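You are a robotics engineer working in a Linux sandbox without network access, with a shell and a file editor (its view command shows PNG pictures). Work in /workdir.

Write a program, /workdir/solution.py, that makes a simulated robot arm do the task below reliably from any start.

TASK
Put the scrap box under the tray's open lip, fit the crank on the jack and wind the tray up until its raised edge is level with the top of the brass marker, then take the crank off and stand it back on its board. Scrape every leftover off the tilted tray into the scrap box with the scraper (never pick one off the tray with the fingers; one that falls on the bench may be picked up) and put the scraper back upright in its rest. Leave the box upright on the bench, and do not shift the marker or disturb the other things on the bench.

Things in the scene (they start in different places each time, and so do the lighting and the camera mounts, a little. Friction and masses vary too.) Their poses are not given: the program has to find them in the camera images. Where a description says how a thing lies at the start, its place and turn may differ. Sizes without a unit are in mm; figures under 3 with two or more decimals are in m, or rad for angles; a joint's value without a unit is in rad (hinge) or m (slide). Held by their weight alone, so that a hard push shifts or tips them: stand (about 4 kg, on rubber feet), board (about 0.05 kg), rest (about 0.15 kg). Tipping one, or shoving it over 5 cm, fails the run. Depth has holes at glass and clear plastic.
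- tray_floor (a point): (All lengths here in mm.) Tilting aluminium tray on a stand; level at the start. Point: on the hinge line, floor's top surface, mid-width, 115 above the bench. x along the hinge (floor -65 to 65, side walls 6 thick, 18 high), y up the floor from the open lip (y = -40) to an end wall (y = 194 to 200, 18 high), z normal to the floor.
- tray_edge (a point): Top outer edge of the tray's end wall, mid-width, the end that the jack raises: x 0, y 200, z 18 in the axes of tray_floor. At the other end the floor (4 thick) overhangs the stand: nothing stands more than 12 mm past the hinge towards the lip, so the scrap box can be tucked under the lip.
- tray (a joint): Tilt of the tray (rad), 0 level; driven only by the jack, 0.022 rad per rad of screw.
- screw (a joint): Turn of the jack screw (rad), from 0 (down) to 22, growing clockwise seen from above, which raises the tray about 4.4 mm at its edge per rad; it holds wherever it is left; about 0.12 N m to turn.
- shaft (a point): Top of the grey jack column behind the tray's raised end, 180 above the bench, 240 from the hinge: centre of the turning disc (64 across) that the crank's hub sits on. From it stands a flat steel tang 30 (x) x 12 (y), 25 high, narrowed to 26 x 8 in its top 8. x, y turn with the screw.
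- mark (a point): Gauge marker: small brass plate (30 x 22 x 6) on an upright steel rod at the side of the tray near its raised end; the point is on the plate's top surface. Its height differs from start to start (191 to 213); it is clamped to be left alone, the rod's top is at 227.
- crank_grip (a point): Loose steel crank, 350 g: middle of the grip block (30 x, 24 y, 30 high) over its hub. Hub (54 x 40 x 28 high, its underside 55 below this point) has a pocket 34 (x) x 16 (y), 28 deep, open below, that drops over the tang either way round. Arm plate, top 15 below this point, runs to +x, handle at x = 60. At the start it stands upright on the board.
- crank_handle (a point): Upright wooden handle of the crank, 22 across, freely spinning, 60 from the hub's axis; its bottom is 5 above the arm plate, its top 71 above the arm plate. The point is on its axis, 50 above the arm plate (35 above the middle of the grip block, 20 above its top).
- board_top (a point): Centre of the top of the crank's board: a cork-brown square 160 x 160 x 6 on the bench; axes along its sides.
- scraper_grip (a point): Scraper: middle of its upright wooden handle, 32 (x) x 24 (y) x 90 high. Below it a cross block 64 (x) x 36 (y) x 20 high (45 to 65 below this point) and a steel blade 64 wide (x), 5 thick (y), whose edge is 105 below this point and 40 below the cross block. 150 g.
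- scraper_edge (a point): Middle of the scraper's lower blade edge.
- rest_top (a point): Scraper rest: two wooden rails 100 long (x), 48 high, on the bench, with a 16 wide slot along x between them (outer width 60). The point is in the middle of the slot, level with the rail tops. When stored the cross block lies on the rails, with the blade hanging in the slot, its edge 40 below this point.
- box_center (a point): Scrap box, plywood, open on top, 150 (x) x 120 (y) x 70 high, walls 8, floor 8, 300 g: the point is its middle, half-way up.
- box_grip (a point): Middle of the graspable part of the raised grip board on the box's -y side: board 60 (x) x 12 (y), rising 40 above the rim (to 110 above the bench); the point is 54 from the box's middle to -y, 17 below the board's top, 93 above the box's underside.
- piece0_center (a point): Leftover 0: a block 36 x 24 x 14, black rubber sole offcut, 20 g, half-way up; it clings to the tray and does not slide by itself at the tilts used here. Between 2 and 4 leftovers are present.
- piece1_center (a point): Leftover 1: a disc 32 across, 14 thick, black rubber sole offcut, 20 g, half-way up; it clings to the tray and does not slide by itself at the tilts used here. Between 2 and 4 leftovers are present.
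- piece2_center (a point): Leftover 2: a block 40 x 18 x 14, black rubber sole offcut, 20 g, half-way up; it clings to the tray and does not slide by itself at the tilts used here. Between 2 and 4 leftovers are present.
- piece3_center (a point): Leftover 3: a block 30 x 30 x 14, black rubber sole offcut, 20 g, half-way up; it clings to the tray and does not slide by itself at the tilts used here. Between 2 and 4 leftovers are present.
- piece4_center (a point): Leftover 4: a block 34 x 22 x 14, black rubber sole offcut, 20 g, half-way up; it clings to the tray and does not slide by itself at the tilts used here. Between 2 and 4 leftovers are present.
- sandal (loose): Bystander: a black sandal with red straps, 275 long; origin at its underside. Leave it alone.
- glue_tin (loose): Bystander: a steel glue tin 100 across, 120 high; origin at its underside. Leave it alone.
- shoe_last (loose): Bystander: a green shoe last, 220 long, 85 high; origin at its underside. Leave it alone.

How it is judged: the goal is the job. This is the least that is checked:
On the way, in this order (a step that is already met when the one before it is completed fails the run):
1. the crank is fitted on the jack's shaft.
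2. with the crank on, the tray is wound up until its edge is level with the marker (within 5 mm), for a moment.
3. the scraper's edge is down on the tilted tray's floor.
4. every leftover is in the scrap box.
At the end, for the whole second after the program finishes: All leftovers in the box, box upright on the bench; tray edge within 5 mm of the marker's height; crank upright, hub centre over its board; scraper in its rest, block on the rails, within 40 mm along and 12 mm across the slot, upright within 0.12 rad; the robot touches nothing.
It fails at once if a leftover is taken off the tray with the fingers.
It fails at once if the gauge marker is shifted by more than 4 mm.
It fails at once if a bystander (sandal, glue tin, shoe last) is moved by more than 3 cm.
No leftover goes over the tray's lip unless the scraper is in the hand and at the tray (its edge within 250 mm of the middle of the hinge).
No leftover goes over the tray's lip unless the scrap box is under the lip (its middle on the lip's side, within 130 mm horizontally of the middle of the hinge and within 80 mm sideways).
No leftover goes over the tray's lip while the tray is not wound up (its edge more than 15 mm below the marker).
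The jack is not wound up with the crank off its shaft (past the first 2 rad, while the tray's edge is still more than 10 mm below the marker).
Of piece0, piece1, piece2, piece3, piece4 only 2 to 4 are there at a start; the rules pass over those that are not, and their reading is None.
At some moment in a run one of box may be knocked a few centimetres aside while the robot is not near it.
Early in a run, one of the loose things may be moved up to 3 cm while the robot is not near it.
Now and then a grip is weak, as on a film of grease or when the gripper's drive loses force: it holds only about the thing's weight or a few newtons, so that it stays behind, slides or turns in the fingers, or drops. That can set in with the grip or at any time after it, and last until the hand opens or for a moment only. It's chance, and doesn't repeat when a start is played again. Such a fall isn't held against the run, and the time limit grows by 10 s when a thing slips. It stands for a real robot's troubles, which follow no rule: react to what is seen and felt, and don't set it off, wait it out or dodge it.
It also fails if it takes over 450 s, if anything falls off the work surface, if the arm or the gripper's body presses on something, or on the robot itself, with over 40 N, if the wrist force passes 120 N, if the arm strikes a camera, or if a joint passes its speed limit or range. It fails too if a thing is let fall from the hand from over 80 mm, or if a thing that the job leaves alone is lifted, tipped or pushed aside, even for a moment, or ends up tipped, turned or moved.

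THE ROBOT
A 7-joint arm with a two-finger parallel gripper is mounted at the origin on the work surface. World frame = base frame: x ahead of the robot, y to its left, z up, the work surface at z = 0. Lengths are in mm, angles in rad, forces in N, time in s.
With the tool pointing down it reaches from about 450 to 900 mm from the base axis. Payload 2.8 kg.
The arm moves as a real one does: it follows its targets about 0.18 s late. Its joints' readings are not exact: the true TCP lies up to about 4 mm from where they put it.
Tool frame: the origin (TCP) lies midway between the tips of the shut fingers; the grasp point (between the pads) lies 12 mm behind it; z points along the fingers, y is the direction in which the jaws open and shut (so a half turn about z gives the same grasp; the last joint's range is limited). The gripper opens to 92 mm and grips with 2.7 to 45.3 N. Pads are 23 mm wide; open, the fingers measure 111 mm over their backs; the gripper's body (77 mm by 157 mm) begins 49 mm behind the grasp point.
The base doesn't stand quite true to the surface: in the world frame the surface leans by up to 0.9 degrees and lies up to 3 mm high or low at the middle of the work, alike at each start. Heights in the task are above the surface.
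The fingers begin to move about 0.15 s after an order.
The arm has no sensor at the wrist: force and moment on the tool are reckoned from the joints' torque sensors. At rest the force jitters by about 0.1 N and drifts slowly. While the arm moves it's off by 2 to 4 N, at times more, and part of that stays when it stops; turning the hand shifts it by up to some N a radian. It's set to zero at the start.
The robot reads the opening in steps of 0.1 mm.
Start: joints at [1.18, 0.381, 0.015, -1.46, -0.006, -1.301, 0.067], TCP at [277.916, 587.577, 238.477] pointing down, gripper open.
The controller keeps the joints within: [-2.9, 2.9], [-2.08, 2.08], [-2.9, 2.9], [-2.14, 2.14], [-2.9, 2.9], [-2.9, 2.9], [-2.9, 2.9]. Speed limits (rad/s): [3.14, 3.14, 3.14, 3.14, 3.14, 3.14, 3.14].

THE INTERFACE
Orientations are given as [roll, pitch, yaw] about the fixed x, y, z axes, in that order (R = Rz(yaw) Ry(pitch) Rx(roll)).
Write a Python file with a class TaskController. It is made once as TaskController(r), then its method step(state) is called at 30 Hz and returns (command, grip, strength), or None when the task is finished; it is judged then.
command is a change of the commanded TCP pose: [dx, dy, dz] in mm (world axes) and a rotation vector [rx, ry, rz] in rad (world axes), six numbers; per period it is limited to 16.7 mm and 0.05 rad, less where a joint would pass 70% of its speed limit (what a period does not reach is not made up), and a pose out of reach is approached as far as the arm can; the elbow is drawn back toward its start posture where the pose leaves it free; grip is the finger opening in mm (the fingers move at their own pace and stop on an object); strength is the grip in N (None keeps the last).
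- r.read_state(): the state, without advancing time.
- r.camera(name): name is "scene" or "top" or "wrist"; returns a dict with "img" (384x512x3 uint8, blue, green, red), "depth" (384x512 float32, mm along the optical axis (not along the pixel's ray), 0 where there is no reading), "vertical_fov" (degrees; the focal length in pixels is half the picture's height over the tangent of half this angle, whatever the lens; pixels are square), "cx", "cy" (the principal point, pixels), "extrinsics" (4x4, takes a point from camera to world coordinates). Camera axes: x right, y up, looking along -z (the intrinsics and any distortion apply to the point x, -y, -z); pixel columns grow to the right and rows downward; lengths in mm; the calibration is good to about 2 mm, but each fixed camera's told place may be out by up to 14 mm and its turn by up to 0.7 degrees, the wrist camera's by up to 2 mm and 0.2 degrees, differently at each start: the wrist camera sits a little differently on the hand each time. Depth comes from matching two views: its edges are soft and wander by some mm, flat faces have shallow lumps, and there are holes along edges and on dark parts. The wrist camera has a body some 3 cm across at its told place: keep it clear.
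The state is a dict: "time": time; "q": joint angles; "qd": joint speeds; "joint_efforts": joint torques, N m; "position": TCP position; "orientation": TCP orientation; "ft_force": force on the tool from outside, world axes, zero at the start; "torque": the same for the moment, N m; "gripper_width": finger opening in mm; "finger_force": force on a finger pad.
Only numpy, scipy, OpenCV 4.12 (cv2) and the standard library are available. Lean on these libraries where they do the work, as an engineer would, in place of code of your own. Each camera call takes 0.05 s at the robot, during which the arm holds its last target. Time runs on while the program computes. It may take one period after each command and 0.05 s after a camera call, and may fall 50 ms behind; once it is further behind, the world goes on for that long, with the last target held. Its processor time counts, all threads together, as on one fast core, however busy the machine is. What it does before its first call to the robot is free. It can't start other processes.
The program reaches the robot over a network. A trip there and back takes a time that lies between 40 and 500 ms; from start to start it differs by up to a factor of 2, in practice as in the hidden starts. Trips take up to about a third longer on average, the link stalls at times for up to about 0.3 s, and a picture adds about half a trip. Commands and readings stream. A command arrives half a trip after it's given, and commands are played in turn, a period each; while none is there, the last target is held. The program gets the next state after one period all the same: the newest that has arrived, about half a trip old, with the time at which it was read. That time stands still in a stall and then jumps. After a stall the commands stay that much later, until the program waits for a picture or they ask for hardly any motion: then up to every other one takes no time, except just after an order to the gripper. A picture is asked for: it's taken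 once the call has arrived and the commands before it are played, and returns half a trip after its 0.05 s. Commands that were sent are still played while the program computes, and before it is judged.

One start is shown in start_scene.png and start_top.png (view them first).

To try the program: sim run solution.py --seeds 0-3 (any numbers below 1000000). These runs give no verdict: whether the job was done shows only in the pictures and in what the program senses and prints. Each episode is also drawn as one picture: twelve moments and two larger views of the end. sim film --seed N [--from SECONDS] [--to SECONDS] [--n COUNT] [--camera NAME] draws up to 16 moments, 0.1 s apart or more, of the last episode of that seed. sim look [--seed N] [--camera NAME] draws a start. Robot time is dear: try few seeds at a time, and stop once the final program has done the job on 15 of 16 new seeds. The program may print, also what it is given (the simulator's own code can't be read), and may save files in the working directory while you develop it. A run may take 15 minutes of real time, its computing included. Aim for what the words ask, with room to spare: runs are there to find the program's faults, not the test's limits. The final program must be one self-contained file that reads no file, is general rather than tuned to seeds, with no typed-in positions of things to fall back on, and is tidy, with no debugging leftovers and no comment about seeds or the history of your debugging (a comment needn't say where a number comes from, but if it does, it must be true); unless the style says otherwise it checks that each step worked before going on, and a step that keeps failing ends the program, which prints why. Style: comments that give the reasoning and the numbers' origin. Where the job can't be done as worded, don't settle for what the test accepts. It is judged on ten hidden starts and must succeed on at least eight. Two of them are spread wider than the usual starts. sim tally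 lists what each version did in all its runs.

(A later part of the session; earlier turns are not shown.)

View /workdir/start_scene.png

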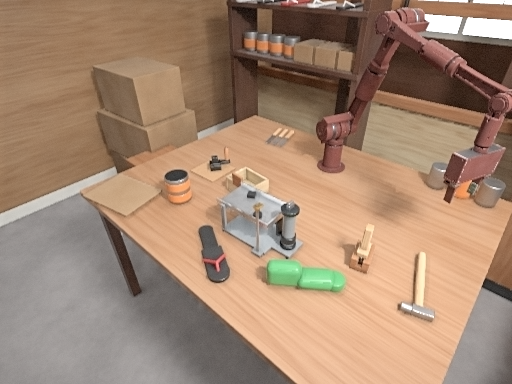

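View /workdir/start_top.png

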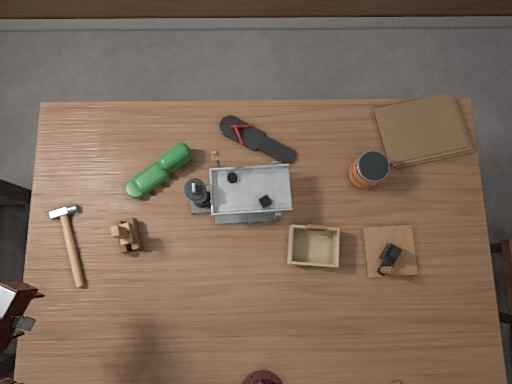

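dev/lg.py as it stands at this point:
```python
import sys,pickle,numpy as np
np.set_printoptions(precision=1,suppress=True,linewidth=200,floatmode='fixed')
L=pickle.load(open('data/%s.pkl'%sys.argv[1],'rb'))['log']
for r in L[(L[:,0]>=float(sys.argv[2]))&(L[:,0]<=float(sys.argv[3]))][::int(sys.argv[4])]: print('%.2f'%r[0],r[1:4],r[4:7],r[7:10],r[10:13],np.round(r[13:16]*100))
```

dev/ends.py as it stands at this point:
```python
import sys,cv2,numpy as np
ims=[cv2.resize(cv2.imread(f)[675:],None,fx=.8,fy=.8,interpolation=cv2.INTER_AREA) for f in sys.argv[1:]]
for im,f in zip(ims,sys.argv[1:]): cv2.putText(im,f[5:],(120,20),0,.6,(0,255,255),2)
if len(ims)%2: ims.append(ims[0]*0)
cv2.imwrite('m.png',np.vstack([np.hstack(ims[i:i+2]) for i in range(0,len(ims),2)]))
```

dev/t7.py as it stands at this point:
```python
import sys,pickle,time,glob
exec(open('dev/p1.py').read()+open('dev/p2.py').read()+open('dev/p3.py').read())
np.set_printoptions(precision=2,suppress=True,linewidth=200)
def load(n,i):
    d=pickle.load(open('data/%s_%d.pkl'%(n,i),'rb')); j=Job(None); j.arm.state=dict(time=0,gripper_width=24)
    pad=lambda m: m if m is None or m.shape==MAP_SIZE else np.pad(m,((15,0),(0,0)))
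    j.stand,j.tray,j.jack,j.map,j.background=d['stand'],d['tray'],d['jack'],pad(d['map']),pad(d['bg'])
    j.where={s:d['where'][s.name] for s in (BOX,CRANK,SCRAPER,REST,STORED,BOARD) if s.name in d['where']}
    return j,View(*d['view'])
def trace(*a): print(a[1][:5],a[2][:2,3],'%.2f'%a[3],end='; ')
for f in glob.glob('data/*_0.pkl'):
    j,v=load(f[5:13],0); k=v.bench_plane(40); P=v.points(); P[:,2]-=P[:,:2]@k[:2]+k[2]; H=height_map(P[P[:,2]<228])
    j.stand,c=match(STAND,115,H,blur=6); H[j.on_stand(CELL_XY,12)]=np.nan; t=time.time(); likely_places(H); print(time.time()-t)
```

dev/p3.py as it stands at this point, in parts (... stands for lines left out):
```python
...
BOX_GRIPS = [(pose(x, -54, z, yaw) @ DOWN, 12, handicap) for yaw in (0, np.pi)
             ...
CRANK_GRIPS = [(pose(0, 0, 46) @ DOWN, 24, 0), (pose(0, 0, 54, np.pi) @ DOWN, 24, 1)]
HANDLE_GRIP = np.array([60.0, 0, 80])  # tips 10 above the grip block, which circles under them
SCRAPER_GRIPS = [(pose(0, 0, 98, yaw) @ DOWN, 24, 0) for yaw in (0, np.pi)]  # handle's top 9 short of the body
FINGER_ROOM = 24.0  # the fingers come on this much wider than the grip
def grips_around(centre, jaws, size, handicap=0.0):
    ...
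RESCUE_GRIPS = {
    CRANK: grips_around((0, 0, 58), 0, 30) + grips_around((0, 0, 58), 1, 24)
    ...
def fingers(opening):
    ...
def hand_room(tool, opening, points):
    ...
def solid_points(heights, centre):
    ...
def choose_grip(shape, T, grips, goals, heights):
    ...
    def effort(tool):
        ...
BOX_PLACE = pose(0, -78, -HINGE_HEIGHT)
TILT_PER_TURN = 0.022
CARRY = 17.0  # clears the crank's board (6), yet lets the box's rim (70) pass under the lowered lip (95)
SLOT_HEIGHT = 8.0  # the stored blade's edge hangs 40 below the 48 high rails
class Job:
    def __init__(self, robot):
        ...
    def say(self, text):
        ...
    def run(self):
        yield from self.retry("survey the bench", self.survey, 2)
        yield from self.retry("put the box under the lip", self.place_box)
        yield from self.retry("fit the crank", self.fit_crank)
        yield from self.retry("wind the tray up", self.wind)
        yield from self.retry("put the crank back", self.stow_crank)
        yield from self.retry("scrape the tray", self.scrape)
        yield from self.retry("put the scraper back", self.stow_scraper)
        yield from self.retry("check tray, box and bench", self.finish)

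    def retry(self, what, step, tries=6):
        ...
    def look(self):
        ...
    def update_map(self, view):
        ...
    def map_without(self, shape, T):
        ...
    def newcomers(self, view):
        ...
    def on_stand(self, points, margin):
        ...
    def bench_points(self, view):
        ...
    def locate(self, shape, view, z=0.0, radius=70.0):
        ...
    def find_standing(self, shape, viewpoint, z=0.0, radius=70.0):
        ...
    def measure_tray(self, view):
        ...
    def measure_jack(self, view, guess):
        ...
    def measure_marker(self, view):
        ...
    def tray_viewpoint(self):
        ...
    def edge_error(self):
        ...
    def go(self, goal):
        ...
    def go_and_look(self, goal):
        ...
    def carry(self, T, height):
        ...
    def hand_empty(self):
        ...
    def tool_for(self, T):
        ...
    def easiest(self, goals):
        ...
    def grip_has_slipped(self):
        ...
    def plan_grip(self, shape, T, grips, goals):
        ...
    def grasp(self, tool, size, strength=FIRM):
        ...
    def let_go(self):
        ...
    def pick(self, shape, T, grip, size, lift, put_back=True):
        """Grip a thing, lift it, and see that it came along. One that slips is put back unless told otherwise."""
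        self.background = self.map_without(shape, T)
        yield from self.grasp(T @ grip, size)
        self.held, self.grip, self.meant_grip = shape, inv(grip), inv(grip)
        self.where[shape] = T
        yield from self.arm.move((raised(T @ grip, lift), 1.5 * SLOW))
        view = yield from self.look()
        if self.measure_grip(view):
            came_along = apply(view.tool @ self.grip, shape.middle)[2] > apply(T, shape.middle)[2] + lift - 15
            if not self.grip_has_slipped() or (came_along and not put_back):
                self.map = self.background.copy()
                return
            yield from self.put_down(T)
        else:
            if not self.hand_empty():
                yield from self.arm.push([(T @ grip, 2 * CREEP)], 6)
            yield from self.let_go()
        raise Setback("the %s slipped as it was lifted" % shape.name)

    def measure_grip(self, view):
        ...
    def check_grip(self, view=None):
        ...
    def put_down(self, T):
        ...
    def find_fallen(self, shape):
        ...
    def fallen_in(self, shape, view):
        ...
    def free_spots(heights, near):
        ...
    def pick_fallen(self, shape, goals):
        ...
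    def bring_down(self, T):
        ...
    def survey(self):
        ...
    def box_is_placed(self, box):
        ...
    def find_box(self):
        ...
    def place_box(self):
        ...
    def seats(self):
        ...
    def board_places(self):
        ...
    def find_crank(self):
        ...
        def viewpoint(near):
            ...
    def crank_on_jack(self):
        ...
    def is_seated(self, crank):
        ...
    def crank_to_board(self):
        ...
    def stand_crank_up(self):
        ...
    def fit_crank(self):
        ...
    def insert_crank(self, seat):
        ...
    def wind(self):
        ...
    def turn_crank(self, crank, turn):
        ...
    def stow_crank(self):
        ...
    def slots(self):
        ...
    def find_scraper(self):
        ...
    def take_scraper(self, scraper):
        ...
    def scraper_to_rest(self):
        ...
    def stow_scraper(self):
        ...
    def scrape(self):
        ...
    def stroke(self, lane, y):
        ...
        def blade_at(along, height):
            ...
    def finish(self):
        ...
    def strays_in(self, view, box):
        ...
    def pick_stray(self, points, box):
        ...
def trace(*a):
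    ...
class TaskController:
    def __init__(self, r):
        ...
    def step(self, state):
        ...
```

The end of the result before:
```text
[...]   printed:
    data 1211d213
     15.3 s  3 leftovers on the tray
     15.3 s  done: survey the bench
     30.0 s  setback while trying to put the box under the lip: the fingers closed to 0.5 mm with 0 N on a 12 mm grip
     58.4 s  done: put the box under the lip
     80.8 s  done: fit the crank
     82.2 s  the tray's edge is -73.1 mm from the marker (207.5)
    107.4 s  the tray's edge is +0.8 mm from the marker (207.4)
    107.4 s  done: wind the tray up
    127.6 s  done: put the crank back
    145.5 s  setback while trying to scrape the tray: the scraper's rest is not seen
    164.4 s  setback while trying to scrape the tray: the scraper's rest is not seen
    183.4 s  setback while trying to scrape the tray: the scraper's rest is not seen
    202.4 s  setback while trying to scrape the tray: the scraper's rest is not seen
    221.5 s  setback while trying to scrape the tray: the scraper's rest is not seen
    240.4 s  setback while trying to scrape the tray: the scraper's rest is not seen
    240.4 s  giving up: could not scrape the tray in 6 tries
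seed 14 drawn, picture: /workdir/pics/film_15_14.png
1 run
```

```bash
cd /workdir; echo 12; sed -n '/INJECT/,$p' data/5fb92bb5.txt | head -40 | cut -c1-190; echo 13; grep -B3 -A3 "10 N" data/88f1b9b1.txt| cut -c1-170; sed -n '/INJECT/,$p' data/88f1b9b1.txt | head -22 | cut -c1-170; echo 11; grep -B6 -A8 "slipped as" data/cc6ffff7.txt| cut -c1-170; echo 14; head -26 data/1211d213.txt| cut -c1-170;  grep -A12 "crank back" data/1211d213.txt| cut -c1-170; python3 dev/lg.py 88f1b9b1 25.5 29 5; python3 dev/ends.py pics/film_17_12.png pics/film_16_13.png pics/film_18_11.png pics/film_15_14.png
```

View /workdir/m.png

```text
12
 60.0 ** INJECT drop
 64.6 ** setback while trying to fit the crank: the crank was lost from the grip
 66.6   #13 onjack  <-1.6 -0.3 0.2 | -0.032 0.035 -0.001> 0.00
 66.6   #13 jack  <621.4 142.8 180.6 | 0.000 0.000 -0.147> 0.95
 69.1   #14 locate crank <471.0 11.7 0.4 | 0.000 0.000 2.612> 0.95
 73.5   #15 locate crank <471.5 11.7 0.5 | 0.000 0.000 2.609> 0.93
 73.5   #15 choose crank 2.09 <0.0 0.0 54.0 | 3.142 0.000 3.142> 24 <621.4 142.8 180.6 | 0.000 0.000 2.994>
 73.5   #15 choose crank 2.09 <0.0 0.0 54.0 | 3.142 0.000 3.142> 24 <621.4 142.8 180.6 | 0.000 0.000 2.994>
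 81.0   #15 close 23.75 44.93 [0.32 2.   0.87]
 82.6   #16 grip crank <0.5 0.0 0.2 | 0.000 -0.007 -0.000> 1.00
 82.6   #16 costs [3248.8  3276.55]
 82.6   #16 route [([471.5,  11.7,  71.5,  -0.5]), ([472.2,  46.5, 109.6,  -0.3]), ([468.3, 166. ,  71.5,  -0.1]), ([570.8, 240.5, 237.3,  -0.2]), ([621.4, 142.8, 279.6,  -0.1])]
 87.4   #17 grip crank <0.2 -0.0 0.0 | -0.000 0.001 0.000> 1.00
 93.9   #17 insert -0.00 [-2.41  2.05  6.9 ]
 97.1   #18 onjack  <0.4 -0.1 0.1 | -0.006 -0.002 3.119> 0.95
 97.1 ** done: fit the crank
 98.5   #19 onjack  <0.4 0.1 0.0 | -0.003 -0.003 3.127> 0.95
 98.5   #19 tray  <595.5 -95.4 115.7 | -0.001 0.000 -0.106> 0.93
 98.5   #19 mark 148 [198.63 199.58 200.35]
 98.5 ** the tray's edge is -66.0 mm from the marker (199.6)
102.8   #19 close 21.50 25.00 [-2.09  0.71  1.67]
121.7   #20 onjack  <0.5 0.4 0.1 | -0.012 -0.000 0.017> 0.95
121.7   #20 tray  <594.6 -95.2 116.0 | 0.342 0.004 -0.115> 0.94
121.7   #20 mark 166 [198.47 199.33 200.35]
121.7 ** the tray's edge is +0.7 mm from the marker (199.3)
121.7 ** done: wind the tray up
123.2   #21 onjack  <0.4 0.9 0.1 | 0.007 0.004 0.024> 0.97
123.2   #21 choose crank inf
123.2 ** setback while trying to put the crank back: there is no way to get hold of the crank
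124.8   #22 onjack  <0.9 0.5 0.0 | -0.005 -0.004 0.017> 0.94
124.8   #22 choose crank inf
124.8 ** setback while trying to put the crank back: there is no way to get hold of the crank
126.3   #23 onjack  <0.7 0.4 0.2 | -0.006 0.000 0.018> 0.97
126.3   #23 choose crank inf
126.3 ** setback while trying to put the crank back: there is no way to get hold of the crank
127.8   #24 onjack  <0.7 1.0 0.1 | 0.009 -0.002 0.016> 0.97
127.8   #24 choose crank inf
127.8 ** setback while trying to put the crank back: there is no way to get hold of the crank
129.4   #25 onjack  <0.9 0.8 0.0 | 0.002 -0.003 0.016> 0.98
129.4   #25 choose crank inf
13
 21.5   #5 locate box <396.8 117.7 1.0 | 0.000 0.000 1.619> 0.99
 21.5   #5 choose box 0.47 <0.0 -54.0 82.0 | 3.142 0.000 0.000> 12 <587.6 -176.1 -0.5 | 0.000 0.000 -0.084>
 26.9   #5 close 12.00 10.10 [ 0.33 -0.16  1.52]
 28.6 ** setback while trying to put the box under the lip: the fingers closed to 12.0 mm with 10 N on a 12 mm grip
 31.6   #6 tray  <594.5 -98.5 114.7 | 0.000 -0.002 -0.084> 0.95
 34.6   #7 locate box <397.4 117.8 1.0 | 0.000 0.000 1.616> 0.99
 34.6   #7 choose box 0.47 <0.0 -54.0 82.0 | 3.142 0.000 0.000> 12 <587.9 -176.2 -0.3 | 0.000 0.000 -0.084>
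110.9 ** INJECT drop
115.4 ** setback while trying to put the crank back: the crank was lost from the grip
118.1   #20 onjack  <-6.0 10.5 -17.2 | 0.680 -0.454 1.312> 0.10
122.5   #21 locate crank <588.7 355.1 5.8 | 0.000 0.000 0.668> 0.09
122.5 ** looking for the fallen crank
126.5   #22 fallen crank 5920.00 <580.6 361.0 19.9 | 1.182 0.012 1.498> 0.91
129.0   #23 fallen crank 6128.00 <579.4 363.2 19.5 | 1.178 0.011 1.492> 0.99
129.0   #23 choose crank 2.89 <0.0 -4.2 53.8 | -3.142 -0.785 -1.571> 30 <462.0 330.0 7.3 | 0.000 0.000 0.844>
134.8 ** setback while trying to put the crank back: the fingers came down on something
137.8   #24 onjack  <19.2 17.7 21.5 | 1.685 -0.909 0.063> 0.04
141.1   #25 locate crank <596.3 361.7 6.1 | 0.000 0.000 1.125> 0.28
141.1 ** looking for the fallen crank
143.9   #26 fallen crank 7760.00 <580.1 361.9 19.6 | 1.182 0.005 1.500> 0.77
146.3   #27 fallen crank 7744.00 <579.5 363.4 19.6 | 1.179 0.010 1.496> 0.88
146.3   #27 choose crank 2.89 <0.0 -4.2 53.8 | -3.142 -0.785 -1.571> 30 <462.0 330.0 7.3 | 0.000 0.000 0.844>
151.9 ** setback while trying to put the crank back: the fingers came down on something
154.9   #28 onjack  <-2.1 1.5 -5.9 | 0.978 -0.580 0.895> 0.04
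158.3   #29 locate crank <596.4 361.8 5.6 | 0.000 0.000 1.128> 0.27
158.3 ** looking for the fallen crank
161.1   #30 fallen crank 8176.00 <579.8 361.8 20.0 | 1.190 0.008 1.501> 0.80
163.6   #31 fallen crank 7648.00 <579.2 363.1 19.6 | 1.180 0.004 1.480> 0.82
163.6   #31 choose crank 2.89 <0.0 -4.2 53.8 | -3.142 -0.785 -1.571> 30 <462.0 330.0 7.3 | 0.000 0.000 0.844>
11
 99.0   #18 mark 181 [193.99 195.01 195.93]
 99.0 ** the tray's edge is +0.1 mm from the marker (195.0)
 99.0 ** done: wind the tray up
100.5   #19 onjack  <0.1 1.7 -0.0 | 0.001 -0.005 1.224> 0.97
100.5   #19 choose crank 1.56 <0.0 0.0 46.0 | 3.142 0.000 0.000> 24 <406.0 366.0 7.4 | 0.000 0.000 -0.566>
106.1   #19 close 23.88 23.67 [1.16 3.87 0.87]
109.3 ** setback while trying to put the crank back: the crank slipped as it was lifted
112.3   #21 onjack  <0.2 1.6 -0.2 | -0.001 -0.001 1.227> 0.96
112.3   #21 choose crank 1.61 <0.0 0.0 46.0 | 3.142 0.000 0.000> 24 <406.0 366.0 7.4 | 0.000 0.000 -0.566>
117.9   #21 close 23.75 44.96 [-0.7   3.65  3.8 ]
119.8   #22 grip crank <-1.4 0.0 0.8 | -0.000 0.014 -0.000> 0.99
119.8   #22 costs [2628.7  3405.12]
119.8   #22 route [([622.8, 111.7, 271.4,  -2.1]), ([575.6, 144. , 263.6,  -2.1]), ([481.4, 218.1,  69.9,  -1.3]), ([496.6, 289.7,  69.9,  -0.5]), ([406. , 366. ,  69.9, 
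124.7   #23 grip crank <-1.6 0.0 0.9 | -0.000 0.014 -0.000> 0.98
129.8   #24 locate crank <406.4 364.8 7.6 | 0.000 0.000 0.229> 0.95
14
  0.0   #0 top box <434.0 58.0 0.0 | 0.000 0.000 1.702> 0.28
  0.0   #0 top box <478.0 678.0 0.0 | 0.000 0.000 0.262> 0.56
  0.0   #0 top crank <486.0 -382.0 6.0 | 0.000 0.000 0.916> 0.16
  0.0   #0 top crank <462.0 134.0 6.0 | 0.000 0.000 -3.011> 0.33
  0.0   #0 top scraper in its rest <494.0 -386.0 0.0 | 0.000 0.000 2.094> 0.30
  0.0   #0 top scraper in its rest <738.0 354.0 0.0 | 0.000 0.000 2.618> 0.31
  7.6   #1 tray  <632.3 -133.4 116.3 | 0.001 -0.001 0.096> 0.95
 11.0   #2 jack  <606.3 108.0 183.0 | 0.000 0.000 0.095> 0.99
 11.0   #2 mark 413 [207.83 208.64 209.57]
 15.3   #3 jack  <608.9 106.7 182.6 | 0.000 0.000 0.080> 0.99
 15.3   #3 mark 0 None
 15.3   #3 tray  <633.0 -132.0 116.3 | 0.001 -0.001 0.096> 0.95
 15.3   #3 cam [ 0.8  -1.25  0.  ] <0.0 0.1 7.8 | -0.008 0.002 -0.000> [ -2.67 -15.02   0.  ]
 15.3 ** 3 leftovers on the tray
 15.3 ** done: survey the bench
 18.2   #4 tray  <634.1 -131.8 115.9 | 0.002 0.001 0.094> 0.94
 20.9   #5 locate box <434.5 43.2 1.8 | 0.000 0.000 1.678> 0.99
 20.9   #5 choose box 0.54 <0.0 -54.0 82.0 | 3.142 0.000 0.000> 12 <703.2 -203.6 0.9 | 0.000 0.000 0.094>
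 28.5   #5 close 0.50 0.00 [-0.63  0.33  0.27]
 30.0 ** setback while trying to put the box under the lip: the fingers closed to 0.5 mm with 0 N on a 12 mm grip
 32.8   #6 tray  <634.0 -131.9 116.1 | 0.001 0.004 0.093> 0.95
 35.7   #7 locate box <447.9 -6.3 2.0 | 0.000 0.000 1.655> 0.99
 37.3   #8 locate box <448.1 -5.7 1.9 | 0.000 0.000 1.654> 0.99
 37.3   #8 choose box 0.55 <0.0 -54.0 82.0 | 3.142 0.000 0.000> 12 <703.0 -203.8 1.1 | 0.000 0.000 0.093>
 44.3   #8 close 11.75 45.01 [ 1.19 -0.33  2.05]
 45.8   #9 grip box <1.0 0.0 1.3 | 0.000 -0.002 0.000> 1.00
127.6 ** done: put the crank back
129.9   #22 locate box <703.1 -204.2 0.5 | 0.000 0.000 0.091> 0.99
132.5   #23 locate scraper in its rest <496.0 -393.7 -1.4 | 0.000 0.000 1.032> 0.16
136.9   #24 locate scraper in its rest <746.2 336.9 16.1 | 0.000 0.000 2.594> 0.34
141.1   #25 locate scraper in its rest <487.7 -392.0 -1.8 | 0.000 0.000 2.087> 0.13
145.5   #26 locate scraper in its rest <745.6 337.4 16.2 | 0.000 0.000 2.602> 0.35
145.5   #26 rest  <491.3 -401.0 0.0 | 0.000 0.000 2.094> 0.00
145.5 ** setback while trying to scrape the tray: the scraper's rest is not seen
149.1   #27 locate box <703.0 -204.1 0.5 | 0.000 0.000 0.092> 0.99
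151.6   #28 locate scraper in its rest <496.2 -394.1 -1.5 | 0.000 0.000 1.088> 0.16
155.9   #29 locate scraper in its rest <746.2 337.1 16.3 | 0.000 0.000 2.604> 0.34
160.2   #30 locate scraper in its rest <496.6 -395.0 -1.3 | 0.000 0.000 1.099> 0.15
164.4   #31 locate scraper in its rest <744.6 337.9 17.5 | 0.000 0.000 2.612> 0.33
25.52 [450.7 120.3  83.0] [450.5 120.2  82.9] [ 1.5 -1.0  2.5] [36.0  0.0  0.0] [-37.0  -1.0  22.0]
25.70 [450.7 120.3  83.0] [450.2 120.1  82.7] [ 2.1 -0.8  2.4] [36.0  0.0  0.0] [-36.0  -2.0  32.0]
25.85 [450.7 120.3  83.0] [450.0 120.0  82.5] [ 2.1 -0.8  2.5] [33.1  0.0  0.0] [-39.0  -2.0  29.0]
26.02 [450.7 120.3  83.0] [449.9 119.9  82.4] [ 2.0 -0.1  2.8] [11.8 45.0  0.0] [-34.0  -3.0  29.0]
26.21 [450.7 120.3  83.0] [449.9 119.9  82.4] [ 1.9 -0.3  1.2] [12.0 12.6  0.0] [-37.0  -2.0  32.0]
26.37 [450.7 120.3  83.0] [449.9 120.0  82.7] [ 1.6 -0.5  1.0] [12.0 10.1  0.0] [-30.0  -2.0  30.0]
26.52 [450.7 120.3  83.0] [449.9 120.0  82.9] [ 1.6 -0.2  1.2] [12.0 10.1  0.0] [-34.0  -5.0  31.0]
26.68 [450.7 120.3  83.0] [449.9 120.0  82.9] [ 1.0 -0.4  1.3] [12.0 10.1  0.0] [-32.0   1.0  26.0]
26.87 [450.7 120.3  83.0] [450.2 120.1  83.0] [ 0.2 -0.1  1.6] [12.0 10.1  0.0] [-34.0  13.0  17.0]
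27.03 [450.7 120.3  83.0] [450.4 120.1  83.0] [0.2 0.0 1.5] [12.0 10.1 36.0] [-33.0  15.0  18.0]
27.20 [450.7 120.3  83.0] [450.6 120.2  83.0] [ 0.5 -0.1  1.5] [12.0 10.1 36.0] [-36.0  17.0  21.0]
27.38 [450.7 120.3  83.0] [450.7 120.2  83.0] [ 0.6 -0.0  1.3] [12.0 10.1 36.0] [-33.0  16.0  21.0]
27.52 [450.7 120.3  83.0] [450.7 120.2  83.0] [0.6 0.0 1.2] [12.0 10.1 36.0] [-36.0  16.0  22.0]
27.70 [450.7 120.3  83.0] [451.9 120.6  83.4] [ 1.0 -0.4  2.3] [24.1  0.0 36.0] [-34.0  -1.0  14.0]
27.85 [450.7 120.3  83.2] [452.5 120.9  83.5] [ 0.9 -0.3  2.0] [35.5  0.0 36.0] [-29.0  -0.0  11.0]
28.02 [450.7 120.3  94.7] [451.7 120.6  83.3] [ 1.3 -0.2  1.9] [36.0  0.0 36.0] [-29.0  -1.0  19.0]
28.18 [450.7 120.3 120.7] [451.3 120.5  83.2] [ 1.2 -0.1  2.4] [36.0  0.0 36.0] [-36.0  -1.0  18.0]
28.35 [450.7 120.3 145.5] [451.1 120.4  83.1] [ 1.2 -0.4  2.3] [36.0  0.0 36.0] [-33.0  -1.0  18.0]
28.54 [450.7 120.3 153.0] [450.5 120.2  83.1] [ 1.2 -0.0  1.9] [36.0  0.0 36.0] [-30.0  -1.0  17.0]
28.68 [450.7 120.3 154.3] [449.7 120.1  89.1] [ 2.3 -0.7 -0.8] [36.0  0.0 92.0] [ 4.0  1.0 32.0]
28.86 [451.5 115.3 173.4] [450.8 120.5 113.7] [ 0.8 -1.7 -0.8] [36.0  0.0 92.0] [11.0  1.0 10.0]
```

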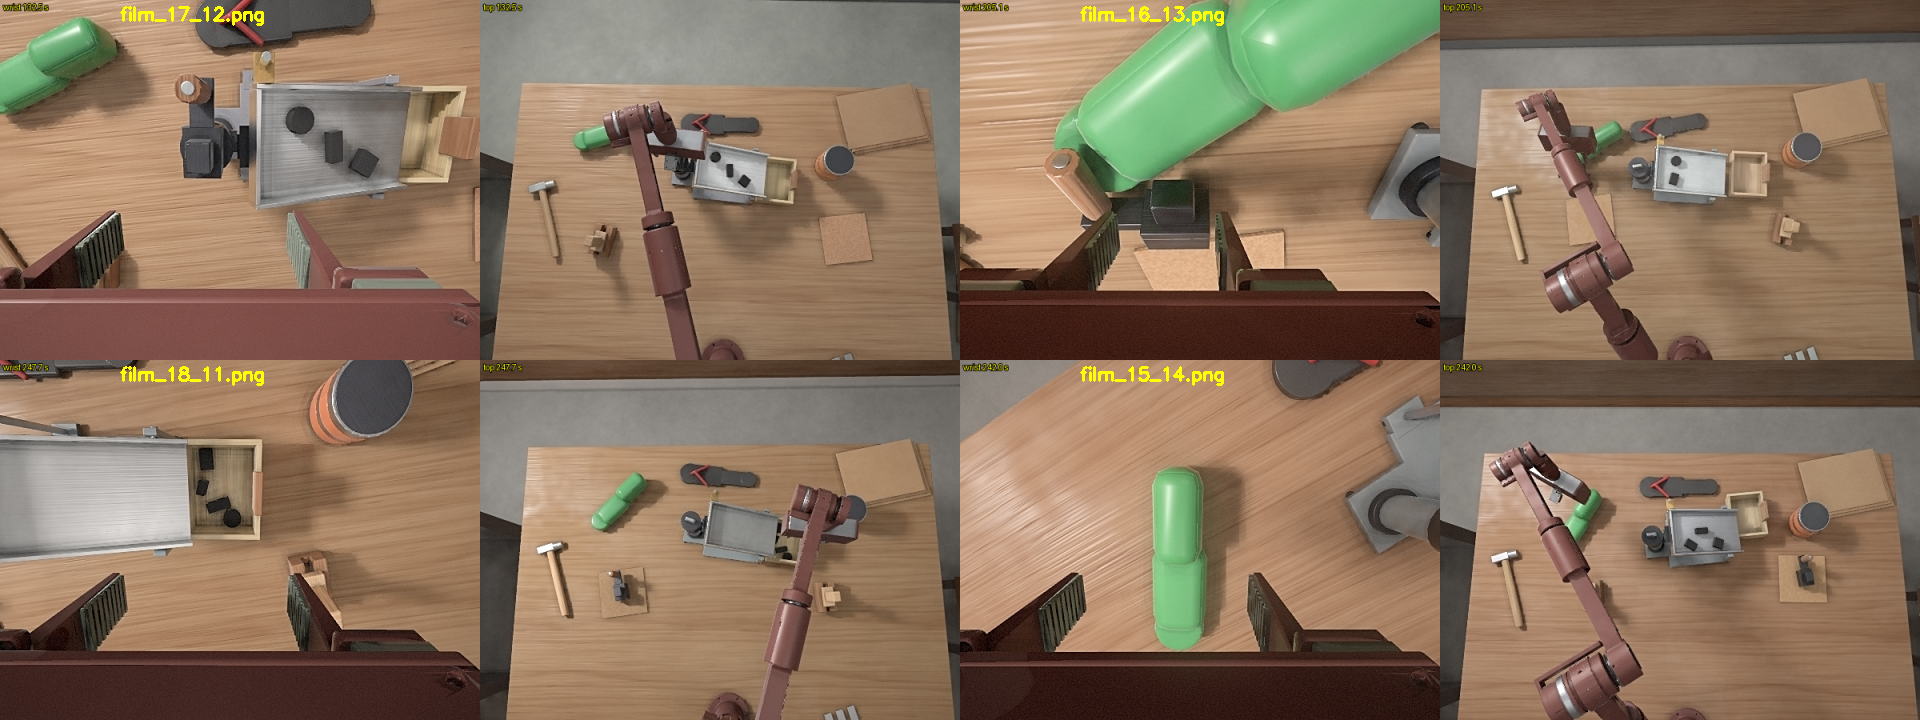

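```bash
cd /workdir; python3 dev/lg.py 88f1b9b1 132.2 134.8 4; cat dev/t6.py - > dev/t7.py <<'E'
def col(m): return cv2.applyColorMap(np.clip(np.nan_to_num(m)/300*255,0,255).astype(np.uint8),cv2.COLORMAP_TURBO)*np.isfinite(m)[...,None].astype(np.uint8)
j,v=load('1211d213',0); k=v.bench_plane(40); P=v.points(); P[:,2]-=P[:,:2]@k[:2]+k[2]; H=height_map(P[P[:,2]<228])
Q=v.xyz.copy(); Z=Q[...,2]-Q[...,:2]@k[:2]-k[2]; Z[v.depth==0]=np.nan; Zg=np.where(v.good,Z,np.nan)
a=cv2.resize(np.hstack([v.img[170:290,60:200],col(Z)[170:290,60:200],col(Zg)[170:290,60:200]]),(1440,411),interpolation=0)
b=cv2.resize(col(H)[::-1,::-1],None,fx=4,fy=4,interpolation=0)[150:750]
j,v=load('5fb92bb5',21); j.update_map(v); T=j.jack@pose(yaw=.024); m=j.map_without(CRANK,T)
c=cv2.resize(col(m)[::-1,::-1],None,fx=4,fy=4,interpolation=0)[150:750]
cv2.imwrite('m.png',np.vstack([a,b,c]))
here=solid_points(m,T[:3,3]); there=solid_points(m,j.where[BOARD][:3,3])
for g,s,_ in CRANK_GRIPS: print(strain(T@g),hand_room(T@g,48,here),hand_room(g,48,CRANK.skin),[round(hand_room(p@g,48,there)) for p in j.board_places()])
E
OMP_NUM_THREADS=1 OPENBLAS_NUM_THREADS=1 python3 dev/t7.py
```

View /workdir/m.png

```text
132.21 [651.5 358.3  86.9] [651.7 358.2  86.6] [ 4.9  3.5 -1.0] [54.0  0.0 54.0] [-22.0 -12.0 -53.0]
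132.33 [650.5 358.3  84.5] [651.6 358.2  86.9] [ 4.8  3.6 -1.1] [54.0  0.0 54.0] [-23.0 -13.0 -55.0]
132.47 [647.8 358.5  77.9] [651.6 358.3  87.0] [ 5.0  3.6 -1.1] [54.0  0.0 54.0] [-22.0 -11.0 -54.0]
132.62 [644.8 358.6  70.7] [651.6 358.3  87.0] [ 5.0  3.6 -1.2] [54.0  0.0 54.0] [-23.0 -11.0 -55.0]
132.74 [641.8 358.8  63.4] [651.5 358.3  86.8] [ 5.0  3.3 -1.0] [54.0  0.0 54.0] [-21.0 -11.0 -52.0]
132.88 [638.8 359.0  56.2] [650.6 358.3  84.5] [ 4.7  3.5 -0.9] [54.0  0.0 54.0] [-22.0 -13.0 -53.0]
133.00 [635.8 359.1  48.9] [648.6 358.4  79.6] [4.5 3.1 0.9] [54.0  0.0 54.0] [-18.0  13.0 -48.0]
133.14 [632.8 359.3  41.7] [645.5 358.6  72.4] [5.4 2.9 0.7] [54.0  0.0 54.0] [-16.0  15.0 -45.0]
133.23 [630.8 359.4  36.9] [643.5 358.7  67.5] [6.6 1.8 1.6] [54.0  0.0 54.0] [-10.0  35.0 -33.0]
133.40 [630.5 359.4  36.2] [640.0 358.8  58.9] [5.9 2.6 1.3] [54.0  0.0 54.0] [-15.0  25.0 -43.0]
133.50 [630.5 359.4  36.2] [637.9 358.9  53.9] [6.3 1.2 4.8] [54.0  2.0 54.0] [  1.0  38.0 -32.0]
133.64 [630.5 359.4  36.2] [637.9 358.7  52.7] [ 7.0  2.2 18.9] [54.0  8.4 54.0] [ 67.0  91.0 -38.0]
133.82 [632.4 359.2  40.4] [637.9 358.8  52.1] [ 5.9  0.8 26.0] [54.0 12.2 54.0] [ 52.0 154.0 -33.0]
133.93 [637.0 358.8  50.6] [637.9 358.8  52.0] [ 5.9  0.7 27.4] [54.0 12.9 54.0] [ 51.0 166.0 -32.0]
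134.08 [637.9 358.7  52.8] [637.9 358.8  51.9] [ 5.9  0.9 27.6] [54.0 13.0 54.0] [ 51.0 169.0 -35.0]
134.22 [638.1 358.7  53.3] [637.9 358.8  51.9] [ 5.8  1.0 27.0] [54.0 12.7 54.0] [ 48.0 170.0 -35.0]
134.33 [640.6 358.6  59.5] [637.9 358.8  52.1] [ 7.4  2.5 22.1] [54.0 10.2 54.0] [ 61.0 115.0 -47.0]
134.48 [645.4 358.5  71.5] [638.0 358.7  53.0] [6.0 3.2 5.8] [54.0  2.7 54.0] [  8.0  26.0 -50.0]
134.59 [649.8 358.3  82.6] [637.5 358.7  53.8] [6.3 4.1 1.8] [54.0  0.3 54.0] [-16.0  15.0 -63.0]
134.75 [651.5 358.3  86.9] [637.4 358.6  54.0] [5.6 3.6 0.3] [54.0  0.1 54.0] [-18.0   3.0 -57.0]
0.3533798665075906 -4.736728151732763 8.165448929055751 [51, 51, 51, 51, 51, 51, 51, 51]
1.053752362483557 26.77393443888615 4.0 [59, 59, 59, 59, 59, 59, 59, 59]
```

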